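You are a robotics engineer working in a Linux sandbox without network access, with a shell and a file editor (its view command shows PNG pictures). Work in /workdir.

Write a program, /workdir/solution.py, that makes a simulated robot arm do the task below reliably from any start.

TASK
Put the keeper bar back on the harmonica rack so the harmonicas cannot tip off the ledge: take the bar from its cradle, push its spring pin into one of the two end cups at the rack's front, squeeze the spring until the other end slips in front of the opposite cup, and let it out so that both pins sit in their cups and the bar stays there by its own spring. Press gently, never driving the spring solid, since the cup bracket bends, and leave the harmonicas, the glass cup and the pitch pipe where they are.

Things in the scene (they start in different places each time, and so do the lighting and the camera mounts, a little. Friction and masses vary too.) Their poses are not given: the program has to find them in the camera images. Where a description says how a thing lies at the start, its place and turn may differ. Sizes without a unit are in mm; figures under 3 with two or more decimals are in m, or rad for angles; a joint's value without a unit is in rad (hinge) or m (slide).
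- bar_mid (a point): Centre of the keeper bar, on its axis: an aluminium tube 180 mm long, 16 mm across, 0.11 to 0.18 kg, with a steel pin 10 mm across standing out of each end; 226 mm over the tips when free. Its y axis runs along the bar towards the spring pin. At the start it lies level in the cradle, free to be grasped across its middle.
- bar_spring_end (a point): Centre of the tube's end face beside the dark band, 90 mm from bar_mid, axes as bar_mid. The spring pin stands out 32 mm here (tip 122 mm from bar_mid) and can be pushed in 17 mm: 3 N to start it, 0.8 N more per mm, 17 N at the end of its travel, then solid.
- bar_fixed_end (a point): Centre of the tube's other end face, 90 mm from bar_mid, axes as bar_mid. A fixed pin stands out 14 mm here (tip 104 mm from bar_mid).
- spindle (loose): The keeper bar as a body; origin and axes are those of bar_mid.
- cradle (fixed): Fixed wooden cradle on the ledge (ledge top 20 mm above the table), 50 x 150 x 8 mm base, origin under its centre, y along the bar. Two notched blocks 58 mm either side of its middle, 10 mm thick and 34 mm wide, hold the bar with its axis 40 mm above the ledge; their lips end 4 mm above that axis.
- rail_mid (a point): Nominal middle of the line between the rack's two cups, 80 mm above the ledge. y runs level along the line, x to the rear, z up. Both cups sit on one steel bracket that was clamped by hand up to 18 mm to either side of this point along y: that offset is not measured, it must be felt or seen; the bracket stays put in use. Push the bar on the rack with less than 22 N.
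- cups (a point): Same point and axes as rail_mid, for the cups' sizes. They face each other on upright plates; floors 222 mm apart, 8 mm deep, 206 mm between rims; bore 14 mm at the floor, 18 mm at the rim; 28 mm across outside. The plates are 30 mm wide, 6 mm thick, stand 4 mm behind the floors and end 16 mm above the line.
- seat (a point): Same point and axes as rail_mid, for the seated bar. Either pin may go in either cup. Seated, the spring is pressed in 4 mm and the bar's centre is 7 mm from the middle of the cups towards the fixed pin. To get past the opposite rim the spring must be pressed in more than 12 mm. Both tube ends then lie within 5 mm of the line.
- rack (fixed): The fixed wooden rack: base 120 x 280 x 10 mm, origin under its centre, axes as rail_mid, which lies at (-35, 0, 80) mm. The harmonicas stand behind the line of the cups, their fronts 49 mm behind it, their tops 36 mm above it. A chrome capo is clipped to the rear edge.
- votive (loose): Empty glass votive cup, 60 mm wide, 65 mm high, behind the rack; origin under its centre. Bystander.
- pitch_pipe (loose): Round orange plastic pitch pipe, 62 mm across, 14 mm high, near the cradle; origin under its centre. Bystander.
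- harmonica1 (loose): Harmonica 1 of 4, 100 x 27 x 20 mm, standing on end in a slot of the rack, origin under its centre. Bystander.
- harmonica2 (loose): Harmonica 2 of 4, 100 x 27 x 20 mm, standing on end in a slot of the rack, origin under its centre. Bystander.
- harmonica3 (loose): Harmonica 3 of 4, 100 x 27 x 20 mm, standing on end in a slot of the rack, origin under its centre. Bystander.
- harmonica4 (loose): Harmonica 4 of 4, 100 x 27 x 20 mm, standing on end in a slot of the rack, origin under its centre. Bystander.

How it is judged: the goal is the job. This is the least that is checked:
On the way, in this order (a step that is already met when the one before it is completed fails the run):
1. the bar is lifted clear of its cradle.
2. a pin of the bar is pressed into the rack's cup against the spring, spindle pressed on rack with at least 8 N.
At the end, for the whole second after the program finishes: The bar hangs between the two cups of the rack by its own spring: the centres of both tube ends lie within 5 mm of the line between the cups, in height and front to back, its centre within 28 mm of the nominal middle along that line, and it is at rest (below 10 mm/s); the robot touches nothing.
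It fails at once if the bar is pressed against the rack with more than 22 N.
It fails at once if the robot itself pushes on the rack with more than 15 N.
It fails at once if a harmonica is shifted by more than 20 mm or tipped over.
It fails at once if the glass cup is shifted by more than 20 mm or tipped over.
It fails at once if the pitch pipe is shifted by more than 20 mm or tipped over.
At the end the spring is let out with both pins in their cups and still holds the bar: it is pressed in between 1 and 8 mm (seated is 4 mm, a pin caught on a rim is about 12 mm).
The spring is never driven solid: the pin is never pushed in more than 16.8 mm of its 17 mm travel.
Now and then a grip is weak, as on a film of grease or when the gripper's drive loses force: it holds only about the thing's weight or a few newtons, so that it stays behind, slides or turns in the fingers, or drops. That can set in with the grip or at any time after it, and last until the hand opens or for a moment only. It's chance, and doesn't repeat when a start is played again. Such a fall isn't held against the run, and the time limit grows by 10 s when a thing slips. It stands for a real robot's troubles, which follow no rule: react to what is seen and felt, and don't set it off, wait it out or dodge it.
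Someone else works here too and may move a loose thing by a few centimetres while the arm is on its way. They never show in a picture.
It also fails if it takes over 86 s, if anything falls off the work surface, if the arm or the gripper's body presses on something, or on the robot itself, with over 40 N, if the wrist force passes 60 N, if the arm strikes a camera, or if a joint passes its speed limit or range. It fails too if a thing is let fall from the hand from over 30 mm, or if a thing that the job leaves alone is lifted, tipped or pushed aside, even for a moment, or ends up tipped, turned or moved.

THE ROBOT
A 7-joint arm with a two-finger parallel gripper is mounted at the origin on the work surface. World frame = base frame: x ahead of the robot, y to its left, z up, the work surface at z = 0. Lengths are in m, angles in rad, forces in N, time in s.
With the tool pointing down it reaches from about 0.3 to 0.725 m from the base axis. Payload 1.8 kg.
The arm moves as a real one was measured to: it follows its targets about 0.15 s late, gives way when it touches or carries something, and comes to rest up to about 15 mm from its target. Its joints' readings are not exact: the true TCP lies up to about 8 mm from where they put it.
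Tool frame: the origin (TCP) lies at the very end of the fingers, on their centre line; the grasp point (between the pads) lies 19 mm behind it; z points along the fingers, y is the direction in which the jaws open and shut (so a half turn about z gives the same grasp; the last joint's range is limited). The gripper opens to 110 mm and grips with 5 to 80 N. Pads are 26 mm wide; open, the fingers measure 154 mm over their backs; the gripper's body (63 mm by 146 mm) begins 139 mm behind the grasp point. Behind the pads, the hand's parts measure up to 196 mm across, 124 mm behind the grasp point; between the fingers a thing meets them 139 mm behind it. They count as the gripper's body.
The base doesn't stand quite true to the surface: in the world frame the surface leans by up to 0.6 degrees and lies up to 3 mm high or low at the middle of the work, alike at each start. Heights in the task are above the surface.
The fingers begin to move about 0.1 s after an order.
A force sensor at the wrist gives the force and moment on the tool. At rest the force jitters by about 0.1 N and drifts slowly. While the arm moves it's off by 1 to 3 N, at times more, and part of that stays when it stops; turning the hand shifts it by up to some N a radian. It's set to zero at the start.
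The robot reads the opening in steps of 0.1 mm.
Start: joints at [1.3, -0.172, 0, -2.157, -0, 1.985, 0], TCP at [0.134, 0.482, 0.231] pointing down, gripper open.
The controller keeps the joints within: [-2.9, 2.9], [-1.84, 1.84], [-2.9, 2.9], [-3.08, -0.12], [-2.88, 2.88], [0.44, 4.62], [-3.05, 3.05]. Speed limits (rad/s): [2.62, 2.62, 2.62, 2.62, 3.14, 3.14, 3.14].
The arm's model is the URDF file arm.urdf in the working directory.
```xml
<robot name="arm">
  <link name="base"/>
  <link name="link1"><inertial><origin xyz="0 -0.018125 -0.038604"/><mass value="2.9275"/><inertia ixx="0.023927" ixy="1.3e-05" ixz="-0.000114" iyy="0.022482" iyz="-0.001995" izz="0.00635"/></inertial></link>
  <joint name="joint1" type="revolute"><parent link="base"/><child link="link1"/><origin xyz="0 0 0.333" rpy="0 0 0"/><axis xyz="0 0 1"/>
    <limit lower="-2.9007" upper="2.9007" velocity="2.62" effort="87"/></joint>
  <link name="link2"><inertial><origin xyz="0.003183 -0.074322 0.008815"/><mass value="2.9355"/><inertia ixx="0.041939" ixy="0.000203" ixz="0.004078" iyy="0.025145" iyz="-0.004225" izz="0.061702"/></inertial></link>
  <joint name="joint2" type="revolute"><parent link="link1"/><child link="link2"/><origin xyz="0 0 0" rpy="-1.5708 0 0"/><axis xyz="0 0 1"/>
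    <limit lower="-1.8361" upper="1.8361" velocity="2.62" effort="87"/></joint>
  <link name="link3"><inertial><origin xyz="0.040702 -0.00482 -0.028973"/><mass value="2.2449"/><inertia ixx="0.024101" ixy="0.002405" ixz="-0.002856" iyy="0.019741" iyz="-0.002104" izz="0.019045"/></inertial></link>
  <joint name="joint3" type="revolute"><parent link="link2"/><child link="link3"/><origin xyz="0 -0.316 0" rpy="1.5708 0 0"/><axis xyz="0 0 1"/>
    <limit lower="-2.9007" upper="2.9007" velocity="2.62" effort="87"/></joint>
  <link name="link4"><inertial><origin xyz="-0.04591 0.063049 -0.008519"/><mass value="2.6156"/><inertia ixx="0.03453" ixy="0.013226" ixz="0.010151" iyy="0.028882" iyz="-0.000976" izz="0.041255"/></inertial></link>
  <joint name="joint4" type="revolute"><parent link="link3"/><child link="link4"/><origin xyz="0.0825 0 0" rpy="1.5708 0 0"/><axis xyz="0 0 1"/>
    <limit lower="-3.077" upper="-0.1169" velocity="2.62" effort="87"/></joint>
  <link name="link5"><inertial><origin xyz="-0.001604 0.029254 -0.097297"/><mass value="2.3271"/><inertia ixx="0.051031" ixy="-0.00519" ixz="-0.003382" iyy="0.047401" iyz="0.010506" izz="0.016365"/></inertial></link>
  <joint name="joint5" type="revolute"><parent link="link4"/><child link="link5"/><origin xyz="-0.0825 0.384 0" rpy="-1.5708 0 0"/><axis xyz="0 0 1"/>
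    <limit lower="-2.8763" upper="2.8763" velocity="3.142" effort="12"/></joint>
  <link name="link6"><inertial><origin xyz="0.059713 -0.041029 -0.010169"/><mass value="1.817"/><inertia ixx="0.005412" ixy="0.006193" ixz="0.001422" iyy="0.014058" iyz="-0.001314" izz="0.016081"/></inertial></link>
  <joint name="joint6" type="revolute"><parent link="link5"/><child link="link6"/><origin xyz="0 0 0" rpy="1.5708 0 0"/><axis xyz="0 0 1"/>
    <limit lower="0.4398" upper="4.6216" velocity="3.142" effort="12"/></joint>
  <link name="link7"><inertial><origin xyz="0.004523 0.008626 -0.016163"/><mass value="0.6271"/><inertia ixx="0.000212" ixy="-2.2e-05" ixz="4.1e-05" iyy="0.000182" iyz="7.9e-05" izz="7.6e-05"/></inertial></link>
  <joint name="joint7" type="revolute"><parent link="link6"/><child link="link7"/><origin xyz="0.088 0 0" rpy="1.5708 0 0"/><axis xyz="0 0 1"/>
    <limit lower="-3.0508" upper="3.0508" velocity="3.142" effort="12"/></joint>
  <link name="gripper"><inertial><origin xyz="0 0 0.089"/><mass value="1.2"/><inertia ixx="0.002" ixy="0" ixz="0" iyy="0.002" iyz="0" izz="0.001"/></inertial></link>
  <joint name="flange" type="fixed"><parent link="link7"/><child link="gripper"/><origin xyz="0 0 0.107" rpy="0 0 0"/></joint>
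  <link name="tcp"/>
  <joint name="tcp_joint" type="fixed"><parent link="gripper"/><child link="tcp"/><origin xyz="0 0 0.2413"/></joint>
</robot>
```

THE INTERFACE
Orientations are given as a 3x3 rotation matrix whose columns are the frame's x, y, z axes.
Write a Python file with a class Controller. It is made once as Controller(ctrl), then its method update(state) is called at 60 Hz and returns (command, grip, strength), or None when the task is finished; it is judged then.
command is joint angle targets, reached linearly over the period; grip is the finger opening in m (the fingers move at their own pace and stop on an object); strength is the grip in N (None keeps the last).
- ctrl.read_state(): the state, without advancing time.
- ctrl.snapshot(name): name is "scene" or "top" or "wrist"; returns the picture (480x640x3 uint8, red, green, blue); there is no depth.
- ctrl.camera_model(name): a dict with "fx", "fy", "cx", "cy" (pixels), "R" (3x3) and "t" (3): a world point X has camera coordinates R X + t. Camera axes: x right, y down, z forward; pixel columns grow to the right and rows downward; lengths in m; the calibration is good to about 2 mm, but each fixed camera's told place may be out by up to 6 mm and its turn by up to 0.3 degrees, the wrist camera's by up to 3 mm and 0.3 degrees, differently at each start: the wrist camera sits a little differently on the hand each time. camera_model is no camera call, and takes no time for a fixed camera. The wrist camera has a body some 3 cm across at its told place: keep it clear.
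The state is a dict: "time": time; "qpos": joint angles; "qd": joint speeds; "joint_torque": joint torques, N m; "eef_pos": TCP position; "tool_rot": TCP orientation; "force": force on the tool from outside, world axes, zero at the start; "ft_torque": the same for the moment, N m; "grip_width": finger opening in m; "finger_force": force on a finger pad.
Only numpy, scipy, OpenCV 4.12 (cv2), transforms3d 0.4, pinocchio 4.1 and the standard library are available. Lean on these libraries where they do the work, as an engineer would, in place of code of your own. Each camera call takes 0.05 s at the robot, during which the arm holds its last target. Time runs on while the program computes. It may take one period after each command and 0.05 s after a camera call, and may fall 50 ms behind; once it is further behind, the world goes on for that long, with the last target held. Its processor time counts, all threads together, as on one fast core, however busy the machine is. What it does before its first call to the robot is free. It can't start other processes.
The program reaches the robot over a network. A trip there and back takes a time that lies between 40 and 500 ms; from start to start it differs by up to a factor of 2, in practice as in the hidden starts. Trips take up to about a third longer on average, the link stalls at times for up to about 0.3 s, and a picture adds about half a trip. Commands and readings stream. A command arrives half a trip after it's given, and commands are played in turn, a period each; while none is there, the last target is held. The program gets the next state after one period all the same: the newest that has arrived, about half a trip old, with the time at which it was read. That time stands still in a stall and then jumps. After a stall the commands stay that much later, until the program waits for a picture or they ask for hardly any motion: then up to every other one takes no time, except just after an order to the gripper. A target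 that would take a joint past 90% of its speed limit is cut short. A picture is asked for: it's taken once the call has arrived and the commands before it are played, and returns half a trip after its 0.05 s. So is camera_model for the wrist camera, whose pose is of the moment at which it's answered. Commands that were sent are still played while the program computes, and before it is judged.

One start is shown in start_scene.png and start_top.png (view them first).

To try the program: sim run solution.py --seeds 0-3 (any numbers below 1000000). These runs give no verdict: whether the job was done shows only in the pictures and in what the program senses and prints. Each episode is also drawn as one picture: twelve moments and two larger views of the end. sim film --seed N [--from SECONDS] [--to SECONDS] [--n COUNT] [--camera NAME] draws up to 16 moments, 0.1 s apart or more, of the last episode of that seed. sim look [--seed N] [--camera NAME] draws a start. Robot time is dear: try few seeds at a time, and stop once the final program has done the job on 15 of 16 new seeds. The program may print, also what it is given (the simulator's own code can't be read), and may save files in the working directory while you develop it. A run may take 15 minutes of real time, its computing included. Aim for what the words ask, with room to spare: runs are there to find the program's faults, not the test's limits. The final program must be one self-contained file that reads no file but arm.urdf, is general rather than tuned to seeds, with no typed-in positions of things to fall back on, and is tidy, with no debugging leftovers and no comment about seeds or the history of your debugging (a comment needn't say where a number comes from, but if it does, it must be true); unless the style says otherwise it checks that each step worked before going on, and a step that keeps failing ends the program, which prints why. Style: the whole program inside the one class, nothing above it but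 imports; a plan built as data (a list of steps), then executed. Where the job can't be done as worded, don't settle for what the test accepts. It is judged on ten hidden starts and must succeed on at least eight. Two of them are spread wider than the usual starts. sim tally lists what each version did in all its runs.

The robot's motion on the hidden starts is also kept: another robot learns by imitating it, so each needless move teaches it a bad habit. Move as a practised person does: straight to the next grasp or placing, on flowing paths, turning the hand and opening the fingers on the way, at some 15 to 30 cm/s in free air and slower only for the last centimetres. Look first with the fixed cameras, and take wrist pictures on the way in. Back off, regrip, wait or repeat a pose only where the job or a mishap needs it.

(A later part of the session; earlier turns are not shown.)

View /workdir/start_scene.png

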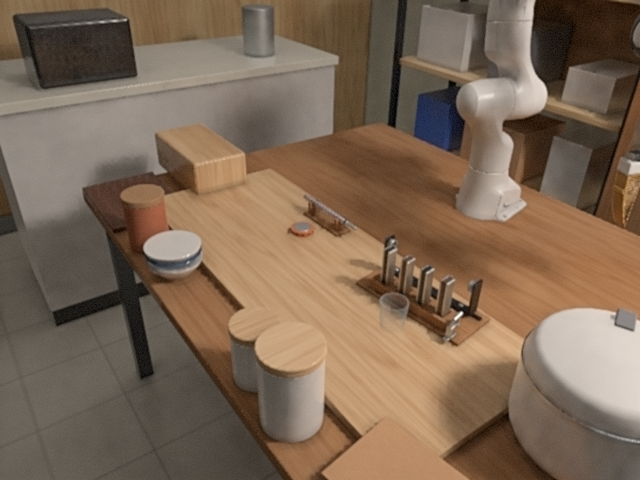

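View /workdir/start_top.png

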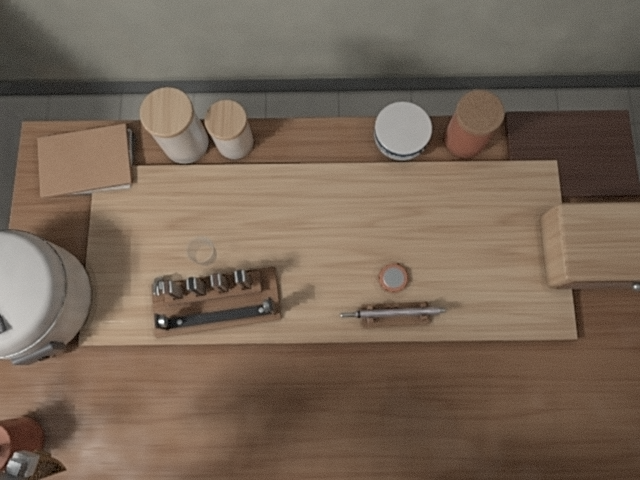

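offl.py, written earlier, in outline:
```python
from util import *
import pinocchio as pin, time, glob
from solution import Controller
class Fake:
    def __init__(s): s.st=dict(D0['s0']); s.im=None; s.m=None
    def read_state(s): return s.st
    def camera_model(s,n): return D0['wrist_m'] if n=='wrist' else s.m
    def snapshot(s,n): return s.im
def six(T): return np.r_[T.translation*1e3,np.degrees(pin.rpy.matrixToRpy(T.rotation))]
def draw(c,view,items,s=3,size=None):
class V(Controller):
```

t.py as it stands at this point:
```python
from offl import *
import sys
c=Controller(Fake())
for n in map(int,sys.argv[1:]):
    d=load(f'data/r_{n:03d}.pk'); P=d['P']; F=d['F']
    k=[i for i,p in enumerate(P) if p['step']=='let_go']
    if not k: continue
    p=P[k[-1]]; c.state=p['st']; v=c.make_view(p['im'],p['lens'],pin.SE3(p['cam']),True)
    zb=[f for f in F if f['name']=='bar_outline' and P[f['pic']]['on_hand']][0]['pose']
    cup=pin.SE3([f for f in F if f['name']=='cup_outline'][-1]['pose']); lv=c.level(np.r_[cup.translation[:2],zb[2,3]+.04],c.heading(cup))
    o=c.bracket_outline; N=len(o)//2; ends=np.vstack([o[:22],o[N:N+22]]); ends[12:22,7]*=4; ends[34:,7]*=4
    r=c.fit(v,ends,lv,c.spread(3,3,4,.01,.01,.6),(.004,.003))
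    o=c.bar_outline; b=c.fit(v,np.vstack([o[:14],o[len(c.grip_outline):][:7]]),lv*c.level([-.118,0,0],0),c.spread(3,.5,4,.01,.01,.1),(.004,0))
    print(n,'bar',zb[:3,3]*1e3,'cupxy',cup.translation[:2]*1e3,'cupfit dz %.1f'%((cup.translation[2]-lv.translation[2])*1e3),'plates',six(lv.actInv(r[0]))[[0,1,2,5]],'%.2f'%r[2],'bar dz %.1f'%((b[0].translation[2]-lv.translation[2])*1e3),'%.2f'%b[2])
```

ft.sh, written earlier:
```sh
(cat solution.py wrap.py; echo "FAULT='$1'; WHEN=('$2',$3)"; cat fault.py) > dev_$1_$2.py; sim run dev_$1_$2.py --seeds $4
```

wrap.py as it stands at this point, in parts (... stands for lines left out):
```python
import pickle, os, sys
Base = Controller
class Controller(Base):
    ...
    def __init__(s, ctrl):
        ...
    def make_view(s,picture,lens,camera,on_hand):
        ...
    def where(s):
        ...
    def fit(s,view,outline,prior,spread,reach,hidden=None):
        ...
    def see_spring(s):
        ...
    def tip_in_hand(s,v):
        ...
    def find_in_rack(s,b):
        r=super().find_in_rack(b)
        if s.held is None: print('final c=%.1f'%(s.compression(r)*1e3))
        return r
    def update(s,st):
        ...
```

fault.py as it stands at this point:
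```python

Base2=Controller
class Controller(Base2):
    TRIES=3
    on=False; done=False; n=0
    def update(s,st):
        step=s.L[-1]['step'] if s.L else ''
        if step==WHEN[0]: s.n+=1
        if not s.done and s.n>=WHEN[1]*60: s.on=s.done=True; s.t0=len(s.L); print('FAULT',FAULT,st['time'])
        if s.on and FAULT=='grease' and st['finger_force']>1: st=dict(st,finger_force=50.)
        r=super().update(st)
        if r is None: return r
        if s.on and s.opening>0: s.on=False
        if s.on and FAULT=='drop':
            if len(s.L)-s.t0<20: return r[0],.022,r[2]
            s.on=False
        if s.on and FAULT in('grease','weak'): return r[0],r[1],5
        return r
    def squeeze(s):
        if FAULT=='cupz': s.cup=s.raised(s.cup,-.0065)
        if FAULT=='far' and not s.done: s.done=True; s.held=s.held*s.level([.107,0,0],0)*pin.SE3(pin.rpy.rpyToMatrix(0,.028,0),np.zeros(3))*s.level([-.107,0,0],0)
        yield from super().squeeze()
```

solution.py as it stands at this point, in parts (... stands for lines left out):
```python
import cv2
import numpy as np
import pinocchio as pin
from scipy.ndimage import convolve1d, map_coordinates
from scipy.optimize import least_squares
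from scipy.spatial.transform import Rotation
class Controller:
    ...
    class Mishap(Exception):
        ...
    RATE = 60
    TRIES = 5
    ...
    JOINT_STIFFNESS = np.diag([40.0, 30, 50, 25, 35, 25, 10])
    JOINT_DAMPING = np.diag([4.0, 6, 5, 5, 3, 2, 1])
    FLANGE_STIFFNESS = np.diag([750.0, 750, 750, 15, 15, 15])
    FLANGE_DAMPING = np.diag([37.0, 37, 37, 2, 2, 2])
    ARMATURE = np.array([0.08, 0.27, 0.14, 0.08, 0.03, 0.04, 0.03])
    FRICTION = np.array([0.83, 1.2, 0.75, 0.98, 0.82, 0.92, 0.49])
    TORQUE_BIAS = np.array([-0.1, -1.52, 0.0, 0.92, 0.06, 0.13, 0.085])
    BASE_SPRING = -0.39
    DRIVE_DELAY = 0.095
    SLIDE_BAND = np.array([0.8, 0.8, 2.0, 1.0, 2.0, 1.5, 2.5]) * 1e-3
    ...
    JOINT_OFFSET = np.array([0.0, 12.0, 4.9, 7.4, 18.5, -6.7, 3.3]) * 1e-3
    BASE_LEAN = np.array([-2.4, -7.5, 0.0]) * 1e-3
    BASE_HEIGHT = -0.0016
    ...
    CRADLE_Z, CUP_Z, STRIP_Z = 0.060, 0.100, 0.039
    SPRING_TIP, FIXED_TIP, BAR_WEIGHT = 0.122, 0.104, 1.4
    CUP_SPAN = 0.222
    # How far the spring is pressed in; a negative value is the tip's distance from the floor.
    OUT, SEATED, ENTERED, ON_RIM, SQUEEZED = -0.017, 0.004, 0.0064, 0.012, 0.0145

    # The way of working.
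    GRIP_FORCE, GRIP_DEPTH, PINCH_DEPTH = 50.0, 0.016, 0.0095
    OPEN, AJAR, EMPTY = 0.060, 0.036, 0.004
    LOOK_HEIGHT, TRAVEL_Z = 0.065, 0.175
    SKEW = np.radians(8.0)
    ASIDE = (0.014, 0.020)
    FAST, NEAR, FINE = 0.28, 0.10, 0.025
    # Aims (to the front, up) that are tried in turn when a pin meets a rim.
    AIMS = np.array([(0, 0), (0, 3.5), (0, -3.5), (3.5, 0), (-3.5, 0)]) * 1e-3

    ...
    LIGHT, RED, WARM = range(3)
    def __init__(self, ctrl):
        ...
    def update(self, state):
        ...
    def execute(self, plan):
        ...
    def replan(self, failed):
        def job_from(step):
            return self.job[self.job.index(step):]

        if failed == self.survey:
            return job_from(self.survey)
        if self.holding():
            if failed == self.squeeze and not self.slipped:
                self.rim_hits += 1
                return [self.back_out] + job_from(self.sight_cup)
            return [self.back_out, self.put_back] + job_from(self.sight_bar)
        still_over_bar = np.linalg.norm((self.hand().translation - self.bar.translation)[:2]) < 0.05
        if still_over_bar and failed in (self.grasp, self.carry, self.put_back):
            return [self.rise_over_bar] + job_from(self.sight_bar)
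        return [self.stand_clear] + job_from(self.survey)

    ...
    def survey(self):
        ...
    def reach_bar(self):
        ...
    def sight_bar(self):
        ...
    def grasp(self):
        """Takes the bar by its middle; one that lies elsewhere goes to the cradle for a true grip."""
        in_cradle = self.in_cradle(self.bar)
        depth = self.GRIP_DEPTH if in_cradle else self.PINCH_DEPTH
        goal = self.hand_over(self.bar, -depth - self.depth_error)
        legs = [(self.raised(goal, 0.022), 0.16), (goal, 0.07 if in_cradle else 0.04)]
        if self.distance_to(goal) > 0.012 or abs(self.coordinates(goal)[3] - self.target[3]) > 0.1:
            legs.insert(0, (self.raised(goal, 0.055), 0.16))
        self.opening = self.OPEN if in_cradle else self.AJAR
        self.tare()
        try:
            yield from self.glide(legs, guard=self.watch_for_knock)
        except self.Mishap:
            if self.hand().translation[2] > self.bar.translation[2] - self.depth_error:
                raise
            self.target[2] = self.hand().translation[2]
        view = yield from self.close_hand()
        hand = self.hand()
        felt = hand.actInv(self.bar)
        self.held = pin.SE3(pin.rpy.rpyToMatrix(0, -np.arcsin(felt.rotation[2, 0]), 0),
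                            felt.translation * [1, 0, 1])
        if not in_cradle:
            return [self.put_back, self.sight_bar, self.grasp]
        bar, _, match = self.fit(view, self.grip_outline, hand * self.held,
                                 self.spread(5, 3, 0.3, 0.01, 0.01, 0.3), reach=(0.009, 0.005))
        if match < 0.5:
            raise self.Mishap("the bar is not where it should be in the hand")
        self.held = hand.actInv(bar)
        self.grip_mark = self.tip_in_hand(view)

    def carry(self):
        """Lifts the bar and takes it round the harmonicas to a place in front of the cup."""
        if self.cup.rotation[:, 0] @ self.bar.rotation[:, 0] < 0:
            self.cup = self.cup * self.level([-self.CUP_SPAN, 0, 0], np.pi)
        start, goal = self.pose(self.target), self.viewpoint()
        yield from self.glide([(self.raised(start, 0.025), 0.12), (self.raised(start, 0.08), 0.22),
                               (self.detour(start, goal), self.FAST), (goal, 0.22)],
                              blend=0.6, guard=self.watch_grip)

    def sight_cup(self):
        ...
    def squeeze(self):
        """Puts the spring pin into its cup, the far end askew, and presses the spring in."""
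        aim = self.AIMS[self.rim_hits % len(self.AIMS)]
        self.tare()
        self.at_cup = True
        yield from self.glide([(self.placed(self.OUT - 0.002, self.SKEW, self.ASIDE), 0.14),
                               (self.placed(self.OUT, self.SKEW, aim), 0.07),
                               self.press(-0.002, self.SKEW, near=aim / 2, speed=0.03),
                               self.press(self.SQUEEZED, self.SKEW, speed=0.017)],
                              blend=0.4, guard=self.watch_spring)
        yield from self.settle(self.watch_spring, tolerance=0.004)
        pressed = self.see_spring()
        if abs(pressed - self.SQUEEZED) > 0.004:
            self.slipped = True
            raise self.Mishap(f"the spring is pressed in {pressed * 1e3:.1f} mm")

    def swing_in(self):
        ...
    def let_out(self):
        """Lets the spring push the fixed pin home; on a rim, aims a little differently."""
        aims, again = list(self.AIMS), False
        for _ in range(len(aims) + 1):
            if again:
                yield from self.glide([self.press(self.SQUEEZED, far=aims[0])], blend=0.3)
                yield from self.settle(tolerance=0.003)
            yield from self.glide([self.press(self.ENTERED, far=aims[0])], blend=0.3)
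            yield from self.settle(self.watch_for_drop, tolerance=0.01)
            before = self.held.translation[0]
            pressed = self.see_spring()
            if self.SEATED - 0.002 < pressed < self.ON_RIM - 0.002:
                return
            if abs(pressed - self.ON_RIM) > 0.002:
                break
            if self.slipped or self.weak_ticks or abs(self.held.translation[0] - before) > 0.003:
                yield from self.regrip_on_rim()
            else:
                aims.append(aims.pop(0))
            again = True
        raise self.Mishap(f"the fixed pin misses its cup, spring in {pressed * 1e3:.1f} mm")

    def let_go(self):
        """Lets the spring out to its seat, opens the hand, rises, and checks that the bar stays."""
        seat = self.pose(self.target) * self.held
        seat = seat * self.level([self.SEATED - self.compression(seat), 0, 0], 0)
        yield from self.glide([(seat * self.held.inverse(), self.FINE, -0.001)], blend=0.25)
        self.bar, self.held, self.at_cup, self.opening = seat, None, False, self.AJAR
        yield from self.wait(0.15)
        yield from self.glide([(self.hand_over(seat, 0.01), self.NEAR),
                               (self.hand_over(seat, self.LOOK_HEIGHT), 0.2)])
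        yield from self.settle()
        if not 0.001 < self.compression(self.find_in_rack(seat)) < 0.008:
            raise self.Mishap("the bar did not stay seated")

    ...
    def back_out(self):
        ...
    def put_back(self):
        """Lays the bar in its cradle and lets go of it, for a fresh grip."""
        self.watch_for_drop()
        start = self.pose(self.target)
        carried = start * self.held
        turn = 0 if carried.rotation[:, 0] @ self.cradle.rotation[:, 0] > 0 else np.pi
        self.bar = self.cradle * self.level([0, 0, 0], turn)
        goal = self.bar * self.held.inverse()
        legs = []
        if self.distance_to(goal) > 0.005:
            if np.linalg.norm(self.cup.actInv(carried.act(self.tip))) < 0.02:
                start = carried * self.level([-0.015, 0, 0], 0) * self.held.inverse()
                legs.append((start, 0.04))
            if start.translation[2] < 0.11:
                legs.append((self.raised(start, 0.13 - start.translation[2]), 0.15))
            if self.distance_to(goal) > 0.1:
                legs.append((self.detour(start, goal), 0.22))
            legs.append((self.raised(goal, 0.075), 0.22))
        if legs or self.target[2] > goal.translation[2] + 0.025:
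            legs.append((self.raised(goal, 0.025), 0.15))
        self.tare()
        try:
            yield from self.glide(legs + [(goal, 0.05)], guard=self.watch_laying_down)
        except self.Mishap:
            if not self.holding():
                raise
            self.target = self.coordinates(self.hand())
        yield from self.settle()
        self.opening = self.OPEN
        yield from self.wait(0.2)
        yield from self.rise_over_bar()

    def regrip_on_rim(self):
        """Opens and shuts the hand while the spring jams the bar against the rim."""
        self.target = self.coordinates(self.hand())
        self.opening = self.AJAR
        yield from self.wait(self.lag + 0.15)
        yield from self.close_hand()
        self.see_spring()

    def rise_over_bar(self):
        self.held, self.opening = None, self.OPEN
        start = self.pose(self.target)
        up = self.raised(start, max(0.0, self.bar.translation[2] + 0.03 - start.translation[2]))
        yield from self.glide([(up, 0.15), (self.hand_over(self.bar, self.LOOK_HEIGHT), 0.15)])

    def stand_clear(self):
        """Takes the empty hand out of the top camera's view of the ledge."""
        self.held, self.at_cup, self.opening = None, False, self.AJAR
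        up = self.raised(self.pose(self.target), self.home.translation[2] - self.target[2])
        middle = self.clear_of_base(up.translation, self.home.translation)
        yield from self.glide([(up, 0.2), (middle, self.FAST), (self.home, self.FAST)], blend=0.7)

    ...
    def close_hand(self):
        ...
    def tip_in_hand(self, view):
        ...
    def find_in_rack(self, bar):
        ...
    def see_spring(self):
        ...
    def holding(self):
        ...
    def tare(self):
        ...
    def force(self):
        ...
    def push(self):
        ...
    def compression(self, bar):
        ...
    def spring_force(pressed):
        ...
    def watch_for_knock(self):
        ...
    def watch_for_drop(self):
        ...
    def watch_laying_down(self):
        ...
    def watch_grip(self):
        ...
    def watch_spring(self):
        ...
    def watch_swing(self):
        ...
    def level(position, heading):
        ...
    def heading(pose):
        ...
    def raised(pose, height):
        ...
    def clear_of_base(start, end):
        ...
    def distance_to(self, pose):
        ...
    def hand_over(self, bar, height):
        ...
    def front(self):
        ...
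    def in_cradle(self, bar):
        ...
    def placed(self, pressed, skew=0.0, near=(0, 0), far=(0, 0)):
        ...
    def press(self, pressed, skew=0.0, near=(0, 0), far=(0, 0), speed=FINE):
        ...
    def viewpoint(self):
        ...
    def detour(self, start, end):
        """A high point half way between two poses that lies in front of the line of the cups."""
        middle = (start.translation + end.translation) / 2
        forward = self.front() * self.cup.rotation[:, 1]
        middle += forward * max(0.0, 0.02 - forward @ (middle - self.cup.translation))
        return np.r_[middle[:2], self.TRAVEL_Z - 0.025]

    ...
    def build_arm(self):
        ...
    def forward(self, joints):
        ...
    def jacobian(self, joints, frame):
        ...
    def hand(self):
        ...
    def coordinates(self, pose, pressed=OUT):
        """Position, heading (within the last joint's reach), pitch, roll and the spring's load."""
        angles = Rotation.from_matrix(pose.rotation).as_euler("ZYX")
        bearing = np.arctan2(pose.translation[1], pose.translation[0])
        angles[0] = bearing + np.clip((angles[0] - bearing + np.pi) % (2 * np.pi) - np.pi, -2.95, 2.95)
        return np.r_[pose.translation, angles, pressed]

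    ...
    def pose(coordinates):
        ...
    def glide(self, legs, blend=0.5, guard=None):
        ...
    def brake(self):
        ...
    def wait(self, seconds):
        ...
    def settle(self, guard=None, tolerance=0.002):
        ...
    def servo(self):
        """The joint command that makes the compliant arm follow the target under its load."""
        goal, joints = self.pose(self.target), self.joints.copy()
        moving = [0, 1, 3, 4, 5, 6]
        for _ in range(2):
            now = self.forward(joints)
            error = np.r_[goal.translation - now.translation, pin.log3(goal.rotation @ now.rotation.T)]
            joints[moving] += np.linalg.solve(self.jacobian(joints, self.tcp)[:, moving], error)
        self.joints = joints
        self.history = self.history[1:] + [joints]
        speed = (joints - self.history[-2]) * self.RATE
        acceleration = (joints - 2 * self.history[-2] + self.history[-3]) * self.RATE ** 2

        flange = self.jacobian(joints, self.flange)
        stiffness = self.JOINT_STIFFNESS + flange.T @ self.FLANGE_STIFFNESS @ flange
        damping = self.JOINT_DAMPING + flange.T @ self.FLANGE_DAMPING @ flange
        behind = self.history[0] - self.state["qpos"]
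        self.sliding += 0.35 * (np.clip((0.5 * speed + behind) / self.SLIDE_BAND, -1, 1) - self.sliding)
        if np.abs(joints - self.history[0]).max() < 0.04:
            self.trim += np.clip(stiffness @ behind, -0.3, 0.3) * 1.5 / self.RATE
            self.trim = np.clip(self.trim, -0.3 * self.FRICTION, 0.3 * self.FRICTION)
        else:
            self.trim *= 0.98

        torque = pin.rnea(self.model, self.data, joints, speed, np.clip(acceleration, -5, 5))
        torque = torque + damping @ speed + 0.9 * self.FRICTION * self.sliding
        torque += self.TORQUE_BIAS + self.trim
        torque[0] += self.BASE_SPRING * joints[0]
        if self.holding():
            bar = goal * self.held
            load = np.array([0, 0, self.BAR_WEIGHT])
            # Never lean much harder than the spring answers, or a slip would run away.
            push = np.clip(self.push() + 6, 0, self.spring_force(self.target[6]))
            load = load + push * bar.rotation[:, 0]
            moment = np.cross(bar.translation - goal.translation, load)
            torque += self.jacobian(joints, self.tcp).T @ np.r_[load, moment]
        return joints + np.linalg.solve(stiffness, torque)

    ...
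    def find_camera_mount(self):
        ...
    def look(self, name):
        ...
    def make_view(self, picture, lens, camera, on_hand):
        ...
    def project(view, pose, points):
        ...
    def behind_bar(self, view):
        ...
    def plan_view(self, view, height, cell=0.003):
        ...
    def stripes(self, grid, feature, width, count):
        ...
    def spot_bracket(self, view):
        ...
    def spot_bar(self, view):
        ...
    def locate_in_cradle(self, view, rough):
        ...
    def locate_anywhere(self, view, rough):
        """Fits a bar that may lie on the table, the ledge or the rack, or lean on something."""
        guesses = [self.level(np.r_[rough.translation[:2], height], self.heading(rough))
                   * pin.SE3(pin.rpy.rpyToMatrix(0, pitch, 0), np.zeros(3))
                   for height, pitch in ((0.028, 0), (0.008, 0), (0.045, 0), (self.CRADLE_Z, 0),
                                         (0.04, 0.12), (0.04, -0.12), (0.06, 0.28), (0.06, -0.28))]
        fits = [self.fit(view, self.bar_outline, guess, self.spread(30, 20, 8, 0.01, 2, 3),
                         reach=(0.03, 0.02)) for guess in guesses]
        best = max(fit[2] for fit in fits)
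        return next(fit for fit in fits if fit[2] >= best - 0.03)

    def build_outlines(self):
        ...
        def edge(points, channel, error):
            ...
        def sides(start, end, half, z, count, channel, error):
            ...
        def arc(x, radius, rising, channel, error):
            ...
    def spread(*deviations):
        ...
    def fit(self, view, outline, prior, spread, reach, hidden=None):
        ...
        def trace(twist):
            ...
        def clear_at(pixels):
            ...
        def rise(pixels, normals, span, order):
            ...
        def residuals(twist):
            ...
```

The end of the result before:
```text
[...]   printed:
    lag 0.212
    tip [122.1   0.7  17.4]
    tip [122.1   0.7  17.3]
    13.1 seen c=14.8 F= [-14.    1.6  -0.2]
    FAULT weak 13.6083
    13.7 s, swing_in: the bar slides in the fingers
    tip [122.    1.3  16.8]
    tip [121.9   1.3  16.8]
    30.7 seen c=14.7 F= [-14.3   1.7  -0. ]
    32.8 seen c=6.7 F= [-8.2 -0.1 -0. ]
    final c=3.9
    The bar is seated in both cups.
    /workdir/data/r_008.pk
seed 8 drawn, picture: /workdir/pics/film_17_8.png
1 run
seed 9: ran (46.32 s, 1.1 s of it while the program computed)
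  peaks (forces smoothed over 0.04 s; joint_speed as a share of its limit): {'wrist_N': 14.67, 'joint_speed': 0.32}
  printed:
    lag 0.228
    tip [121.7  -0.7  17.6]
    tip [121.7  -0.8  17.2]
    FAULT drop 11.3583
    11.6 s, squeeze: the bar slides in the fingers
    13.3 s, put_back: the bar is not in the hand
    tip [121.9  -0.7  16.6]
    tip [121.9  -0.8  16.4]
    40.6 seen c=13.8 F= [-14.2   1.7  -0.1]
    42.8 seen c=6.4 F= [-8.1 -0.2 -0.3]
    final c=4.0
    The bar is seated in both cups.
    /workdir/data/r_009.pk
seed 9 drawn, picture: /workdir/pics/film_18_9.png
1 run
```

```bash
cd /workdir; sim film --seed 6 --from 24 --to 40 --n 12 --camera wrist; python rep.py 9 sf | cut -c1-700 | grep -v "plate_o\|band_o\|grip_o"
```

View /workdir/pics/film_15_6.png

View /workdir/pics/film_18_9.png

```text
picture: /workdir/pics/part_1_6.png
[('survey', 0.2), ('reach_bar', 0.2), ('sight_bar', 3.5), ('grasp', 3.7), ('carry', 5.9), ('sight_cup', 8.8), ('squeeze', 8.9), ('back_out', 11.7), ('stand_clear', 13.3), ('survey', 17.4), ('reach_bar', 17.4), ('sight_bar', 22.2), ('grasp', 22.3), ('put_back', 25.1), ('sight_bar', 31.4), ('grasp', 31.6), ('carry', 33.8), ('sight_cup', 36.7), ('squeeze', 37.3), ('swing_in', 40.4), ('let_out', 41.8), ('let_go', 42.6), ('', 44.5)]
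0.4 survey bracket_outline [ 491.4 -117.9   99.2   -0.    -0.    99.4] d [16.7  1.5 -0.8 -0.  -0.   0.4] m 0.94 qd 0.003
0.4 survey bar_outline [573.  187.2  60.4  -0.   -0.  125.3] d [-2.   0.5  0.4 -0.  -0.  -0.7] m 0.79 qd 0.003
3.9 sight_bar bar_outline [565.9 187.5  59.9  -0.   -0.  125.5] d [ 4.4  5.5 -0.1 -0.  -0.   0.2] m 0.82 qd 0.007
9.2 sight_cup cup_outline [ 487.2 -118.9   99.9   -0.1   -0.5   99.5] d [-1.9 -2.6 -0.  -0.1 -0.5  0.1] m 0.93 qd 0.004
17.6 survey bar_outline [ 312.7 -362.8   10.1    0.    -0.    94.3] d [ -8.5   0.8 -28.9   0.   -0.   -1.7] m 0.77 qd 0.006
22.6 sight_bar bar_outline [ 303.  -368.3   63.5   -0.    -0.    93.7] d [-4.8 10.1  3.5 -0.  -0.  -0.6] m 0.40 qd 0.007
22.6 sight_bar bar_outline [ 307.9 -366.    19.9    0.     3.6   94.7] d [-2.9  5.  -8.1  0.   3.6  0.4] m 0.74 qd 0.007
22.6 sight_bar bar_outline [ 308.8 -365.4    8.6    0.     0.1   95.1] d [-2.4  4.1  0.6  0.   0.1  0.8] m 0.84 qd 0.007
22.6 sight_bar bar_outline [ 308.3 -365.9   18.4    0.     3.    94.9] d [ -2.8   4.6 -26.6   0.    3.    0.6] m 0.69 qd 0.007
22.6 sight_bar bar_outline [ 304.1 -367.4   64.6   -0.    -0.4   94.5] d [-4.   8.9  4.6 -0.  -0.4  0.3] m 0.42 qd 0.007
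22.6 sight_bar bar_outline [ 308.  -366.1   25.9    0.1    6.1   94.7] d [ -1.2   5.  -14.3  -0.   -0.8   0.5] m 0.65 qd 0.007
22.6 sight_bar bar_outline [ 302.7 -365.5   47.5    0.1  -10.5   93.6] d [-1.  10.1  7.7  0.  -3.6 -0.7] m 0.49 qd 0.007
22.6 sight_bar bar_outline [ 305.8 -365.9   61.8    0.    14.9   94.3] d [-3.   7.1  1.  -0.  -1.1  0.1] m 0.61 qd 0.007
22.6 sight_bar bar_outline [ 301.4 -363.3   69.7    0.   -18.3   94.2] d [ 2.9 11.3  9.2  0.  -2.2 -0. ] m 0.45 qd 0.007
31.9 sight_bar bar_outline [566.1 187.8  60.6   0.    0.  125.9] d [ 0.1 -0.3  0.6  0.   0.   0.4] m 0.84 qd 0.007
37.7 sight_cup cup_outline [ 487.2 -118.6   99.9   -0.    -0.5   99.6] d [ 0.3 -0.   0.  -0.  -0.5  0. ] m 0.93 qd 0.008
```

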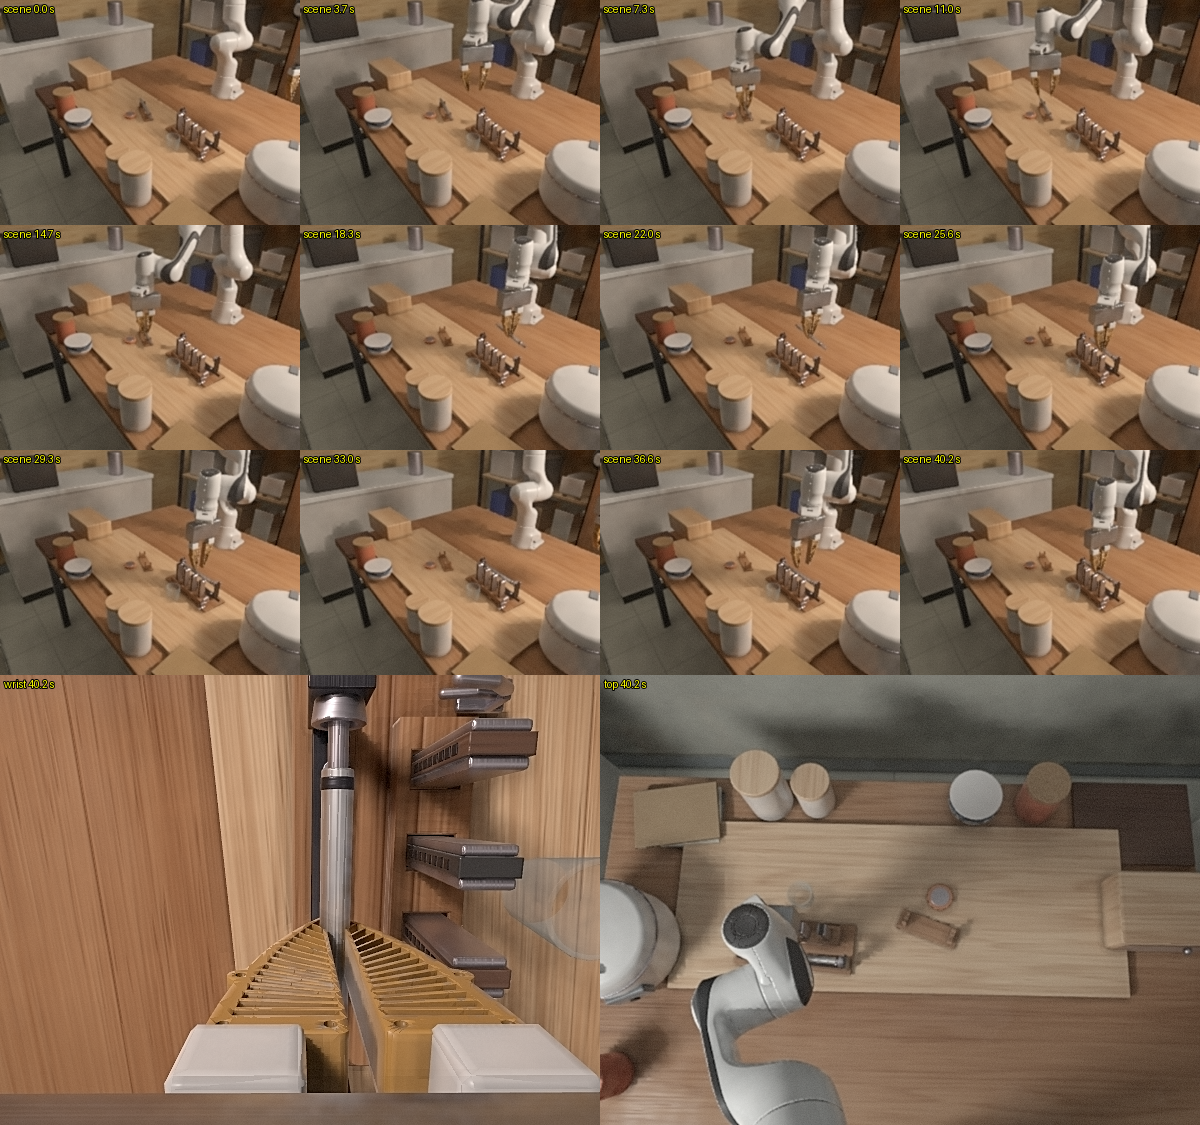

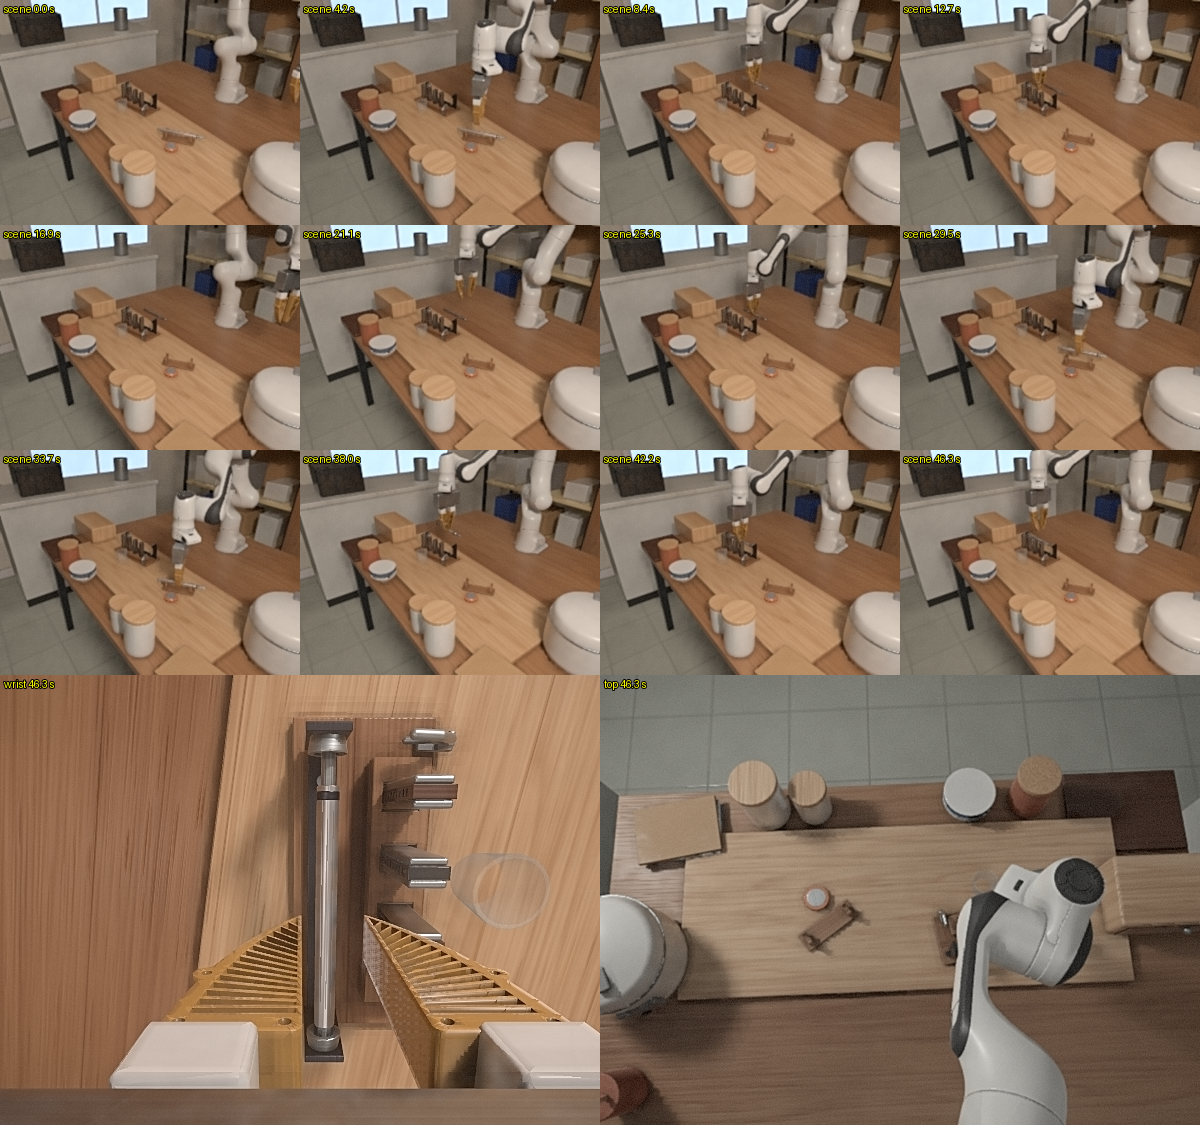

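```bash
cd /workdir; python - <<'E'
s=open('solution.py').read()
def R(a,b):
    global s
    assert s.count(a)==1,(s.count(a),a); s=s.replace(a,b)
R("if self.SEATED - 0.002 < pressed < self.ON_RIM - 0.002:\n                return\n            if abs(pressed - self.ON_RIM) > 0.002:\n                break",
  "if pressed < self.SEATED - 0.002:\n                break\n            if pressed < self.ENTERED + 0.0024:\n                return")
R('''        aims, again = list(self.AIMS), False
        for _ in range(len(aims) + 1):
            if again:
''','''        aims = list(self.AIMS)
        for _ in range(len(aims) + 1):
            if self.target[6] < self.ON_RIM:
''')
R("                aims.append(aims.pop(0))\n            again = True\n","                aims.append(aims.pop(0))\n")
R("self.bar, self.held, self.at_cup, self.opening = seat, None, False, self.AJAR","self.bar, self.opening, self.slipped = seat, self.AJAR, False")
R('''        if not 0.001 < self.compression(self.find_in_rack(seat)) < 0.008:
            raise self.Mishap("the bar did not stay seated")
''','''        self.bar = self.find_in_rack(seat)
        pressed = self.compression(self.bar)
        if not 0.001 < pressed < 0.008:
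            raise self.Mishap(f"the bar is not seated, spring in {pressed * 1e3:.1f} mm")
''')
R('''        if self.holding():
            if failed''','''        if failed == self.let_go and not self.slipped and self.compression(self.bar) > self.SEATED:
            return [self.return_to_rim] + job_from(self.let_out)
        if self.holding():
            if failed''')
R('''    def rise_over_bar(self):
        self.held, self.opening = None, self.OPEN''','''    def return_to_rim(self):
        """Takes hold again of a bar that was left jammed against the rim."""
        goal = self.bar * self.held.inverse()
        yield from self.glide([(self.raised(goal, 0.03), 0.15), (goal, 0.07)])
        yield from self.close_hand()
        self.see_spring()

    def rise_over_bar(self):
        self.opening = self.OPEN''')
R("self.held, self.at_cup, self.opening = None, False, self.AJAR","self.at_cup, self.opening = False, self.AJAR")
R("        self.opening = self.OPEN if in_cradle else self.AJAR\n","        self.opening, self.held = self.AJAR, None\n")
R("""(self.CRADLE_Z, 0),
                                         (0.04, 0.12), (0.04, -0.12), (0.06, 0.28), (0.06, -0.28))]""","""(self.CRADLE_Z, 0),
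                                         (self.CUP_Z, 0), (0.04, 0.12), (0.04, -0.12),
                                         (0.06, 0.28), (0.06, -0.28))]""")
R('''        aim = self.AIMS[self.rim_hits % len(self.AIMS)]
''','''        aim = self.AIMS[self.rim_hits % len(self.AIMS)] / 2
        self.cup = self.cup * self.level([0, self.front() * aim[0], aim[1]], 0)
''')
R("near=aim / 2, speed","near=aim, speed")
R("-2.95, 2.95)","-3.0, 3.0)")
open('solution.py','w').write(s)
s=open('wrap.py').read(); s=s.replace("if s.held is None: print('final","if s.opening>0: print('final"); open('wrap.py','w').write(s)
s=open('fault.py').read(); s=s.replace("if FAULT=='far' and not s.done: s.done=True;","if FAULT=='far':"); open('fault.py','w').write(s)
E
for s in $(seq 100 129); do sim look --seed $s --camera top; done | awk '{print $2}' > w.txt; python -c "
import cv2,numpy as np
I=[cv2.imread(f)[150:370,80:580] for f in open('w.txt').read().split()]
cv2.imwrite('m.png',cv2.resize(np.vstack([np.hstack(I[i:i+5]) for i in range(0,30,5)]),None,fx=.8,fy=.8,interpolation=cv2.INTER_AREA))"; sh ft.sh far x 0 7;  sh ft.sh cupz x 0 6
```

View /workdir/m.png

```text
seed 7: ran (23.73 s, 0.53 s of it while the program computed)
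  peaks (forces smoothed over 0.04 s; joint_speed as a share of its limit): {'wrist_N': 14.63, 'joint_speed': 0.31}
  printed:
    lag 0.220
    FAULT far 0.1917
    tip [122.4   0.8  16.6]
    6.0 s, carry: the grip has gone weak
    tip [122.3   0.7  16.2]
    tip [122.2   0.8  15.4]
    18.0 seen c=12.5 F= [-13.1   1.3  -0.2]
    20.3 seen c=7.3 F= [-8.1 -0.6  0.5]
    final c=4.6
    The bar is seated in both cups.
    /workdir/data/r_010.pk
seed 7 drawn, picture: /workdir/pics/film_19_7.png
1 run
seed 6: ran (26.39 s, 0.56 s of it while the program computed)
  peaks (forces smoothed over 0.04 s; joint_speed as a share of its limit): {'wrist_N': 15.18, 'joint_speed': 0.27}
  printed:
    lag 0.295
    FAULT cupz 0.3
    tip [122.4  -0.7  18.1]
    tip [122.4  -0.7  18.1]
    12.0 s, squeeze: the spring pin met the rim
    tip [122.4  -0.8  18.4]
    17.8 seen c=13.0 F= [-14.3   1.5   1.2]
    20.1 seen c=10.6 F= [-5.3  0.5  0.4]
    22.7 seen c=5.9 F= [-8.3  0.9  1.8]
    final c=3.4
    The bar is seated in both cups.
    /workdir/data/r_011.pk
seed 6 drawn, picture: /workdir/pics/film_20_6.png
1 run
```

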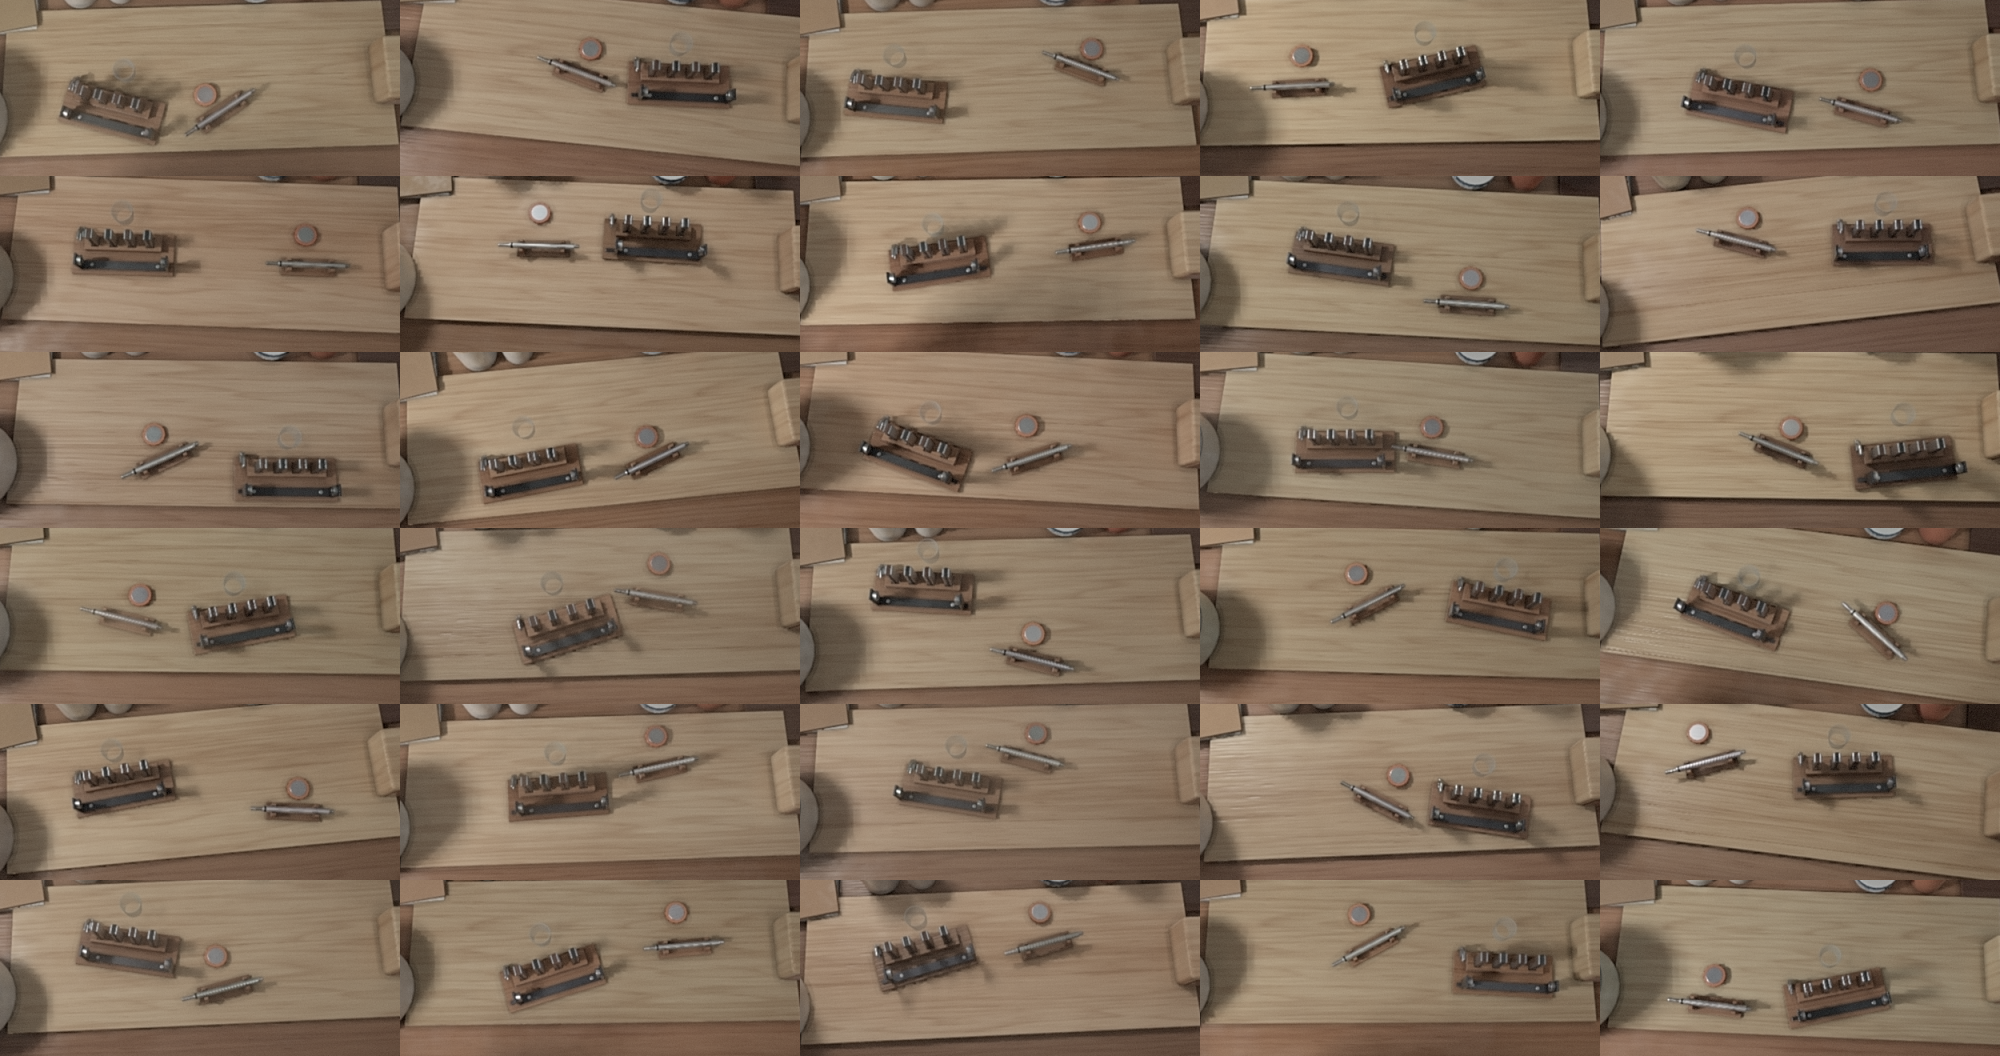

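```bash
cd /workdir; python - <<'E'
s=open('solution.py').read()
def R(a,b):
    global s
    assert s.count(a)==1,(s.count(a),a); s=s.replace(a,b)
R("LOOK_HEIGHT, TRAVEL_Z = 0.065, 0.175","LOOK_HEIGHT, LIFT, TRAVEL_Z = 0.065, 0.11, 0.17")
R("(self.raised(start, 0.08), 0.22)","(self.raised(start, self.LIFT), 0.24)")
R("self.raised(goal, 0.075), 0.22","self.raised(goal, self.LIFT), 0.22")
R("""            if start.translation[2] < 0.11:
                legs.append((self.raised(start, 0.13 - start.translation[2]), 0.15))""","""            rise = goal.translation[2] + self.LIFT - start.translation[2]
            if rise > 0.03 and (self.distance_to(goal) > 0.03 or start.translation[2] < 0.08):
                legs.append((self.raised(start, rise), 0.15))""")
R("""            legs.append((self.raised(goal, self.LIFT), 0.22))""","""            if legs or self.distance_to(goal) > 0.03:
                legs.append((self.raised(goal, self.LIFT), 0.22))""")
R("self.TRAVEL_Z - 0.025]","self.TRAVEL_Z - 0.005]")
open('solution.py','w').write(s)
E
cat > t.py <<'E'
from offl import *
ref=load('data/p0_1.pk'); g=lambda im:cv2.createCLAHE(2,(4,4)).apply(cv2.cvtColor(im,cv2.COLOR_RGB2GRAY))
sift=cv2.SIFT_create(contrastThreshold=.01); M=np.zeros((480,640),np.uint8); M[95:400]=255; k0,d0=sift.detectAndCompute(g(ref['top']),M)
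o=[];R=[]
for n,fn in enumerate(open('w.txt').read().split()):
    im=cv2.imread(fn)[...,::-1].copy(); k,d=sift.detectAndCompute(g(im),None)
    mt=[a for a,b in cv2.BFMatcher().knnMatch(d,d0,k=2) if a.distance<.8*b.distance]
    A,inl=cv2.estimateAffinePartial2D(np.float32([k[a.queryIdx].pt for a in mt]),np.float32([k0[a.trainIdx].pt for a in mt]),ransacReprojThreshold=4)
    im=cv2.warpAffine(im,A,(640,480),flags=cv2.INTER_LANCZOS4,borderMode=cv2.BORDER_REPLICATE)
    class W(Controller):
        def fit(s,*a,**k): r=super().fit(*a,**k); s.ms.append(round(float(r[2]),2)); return r
    f=Fake(); c=W(f); c.ms=[]; f.im,f.m=im,ref['top_m']
    try: list(c.survey()); print(100+n,inl.sum(),'%.2f'%np.hypot(*A[0,:2]),six(c.cup)[[0,1,5]],six(c.bar)[[0,1,5]],c.ms); R.append((c.cup.homogeneous,c.bar.homogeneous))
    except Exception as e: print(100+n,e,c.ms)
pickle.dump(R,open('data/starts.pk','wb'))
E
python t.py
```

```text
100 26 1.01 [510.07 344.09  74.3 ] [507.51 -67.5  121.41] [0.84, 0.25, 0.99, 0.77, 0.13, 0.26]
101 68 1.00 [548.16 -92.92  92.64] [590.67  81.79  74.76] [0.94, 0.21, 0.93, 0.45, 0.27, 0.36]
102 45 1.03 [540.   394.18  82.82] [ 628.27 -242.73   67.34] [0.73, 0.35, 0.92, 0.75, 0.27, 0.37]
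103 32 1.01 [528.6    4.61 102.27] [559.05 277.73  92.27] [0.91, 0.33, 0.96, 0.43, 0.31, 0.14]
104 47 1.00 [532.17 291.55  76.92] [ 499.68 -170.32   72.6 ] [0.74, 0.38, 0.98, 0.53, 0.25, 0.34]
105 58 1.00 [566.88 332.6   89.75] [ 579.36 -281.11   89.7 ] [0.89, 0.29, 0.96, 0.45, 0.14, 0.23]
106 6 1.03 [633.13 -32.42  90.19] [628.09 184.71  92.86] [0.89, 0.25, 0.94, 0.43, 0.24, 0.23]
107 21 1.05 [539.41 265.81  74.18] [ 393.69 -285.94   73.94] [0.64, 0.24, 0.86, 0.57, 0.24, 0.33]
108 30 1.00 [581.29 298.18  84.54] [ 490.1  -172.56   88.37] [0.79, 0.31, 0.98, 0.36, 0.36, 0.13]
109 26 1.01 [ 576.69 -113.69   84.62] [644.7  152.09  69.69] [0.85, 0.25, 0.95, 0.4, 0.35, 0.38]
110 42 1.01 [ 443.17 -100.71   89.63] [528.48 123.48 114.93] [0.9, 0.28, 0.93, 0.52, 0.33, 0.15]
111 49 1.02 [466.07 298.83  95.56] [ 511.98 -142.98  109.58] [0.82, 0.41, 0.96, 0.39, 0.29, 0.28]
112 54 1.02 [513.32 353.4   72.85] [514.71 -93.42 110.23] [0.76, 0.16, 1.0, 0.49, 0.26, 0.13]
113 48 1.03 [500.34 294.98  93.42] [545.41 -73.72  83.48] [0.8, 0.27, 0.93, 0.33, 0.55, 0.43]
114 20 0.99 [ 456.33 -174.44   96.67] [530.54  61.37  69.19] [0.77, 0.3, 0.95, 0.68, 0.36, 0.31]
115 31 1.00 [481.15  -3.49 100.48] [543.61 209.78  76.91] [0.93, 0.23, 0.98, 0.61, 0.39, 0.21]
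116 12 0.99 [356.03  85.35 126.39] [ 608.54 -188.9   100.93] [0.68, 0.33, 0.97, 0.58, 0.21, 0.14]
117 62 1.00 [647.59 348.53  84.8 ] [466.64 -73.18  74.37] [0.76, 0.19, 0.99, 0.55, 0.35, 0.28]
118 50 1.01 [ 573.46 -117.5    80.04] [595.83 107.61 119.05] [0.89, 0.23, 0.96, 0.46, 0.23, 0.45]
119 30 0.99 [548.42 335.66  77.4 ] [ 545.7  -182.95   54.53] [0.83, 0.44, 0.85, 0.4, 0.34, 0.15]
120 45 1.02 [564.48 325.65  95.38] [ 497.44 -253.77   82.22] [0.88, 0.19, 0.97, 0.66, 0.19, 0.32]
121 43 1.01 [545.59 211.5   92.72] [ 655.55 -174.13  100.72] [0.92, 0.17, 0.85, 0.41, 0.39, 0.48]
122 39 1.03 [560.18 285.48  79.69] [659.29 -66.7   73.69] [0.87, 0.24, 0.96, 0.39, 0.17, 0.26]
123 8 1.07 [492.62 -74.12  80.84] [532.7   86.27  63.25] [0.69, 0.37, 0.8, 0.4, 0.23, 0.26]
124 17 1.01 [586.54   8.1   98.14] [631.03 282.16 112.4 ] [0.92, 0.21, 0.83, 0.63, 0.45, 0.32]
125 27 1.01 [606.66 318.55  78.82] [497.81 -50.77 101.95] [0.73, 0.24, 0.97, 0.58, 0.24, 0.31]
126 26 1.02 [471.58 223.88 106.28] [ 612.23 -234.73   94.23] [0.93, 0.19, 0.87, 0.61, 0.4, 0.17]
127 the rack's bracket is not to be seen [0.0, 0.0]
128 37 1.02 [ 506.39 -180.51   86.4 ] [615.21  75.12 118.26] [0.78, 0.26, 0.99, 0.42, 0.24, 0.29]
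129 44 1.01 [453.6   19.12 103.08] [475.29 258.14  85.35] [0.85, 0.24, 0.97, 0.52, 0.3, 0.28]
```

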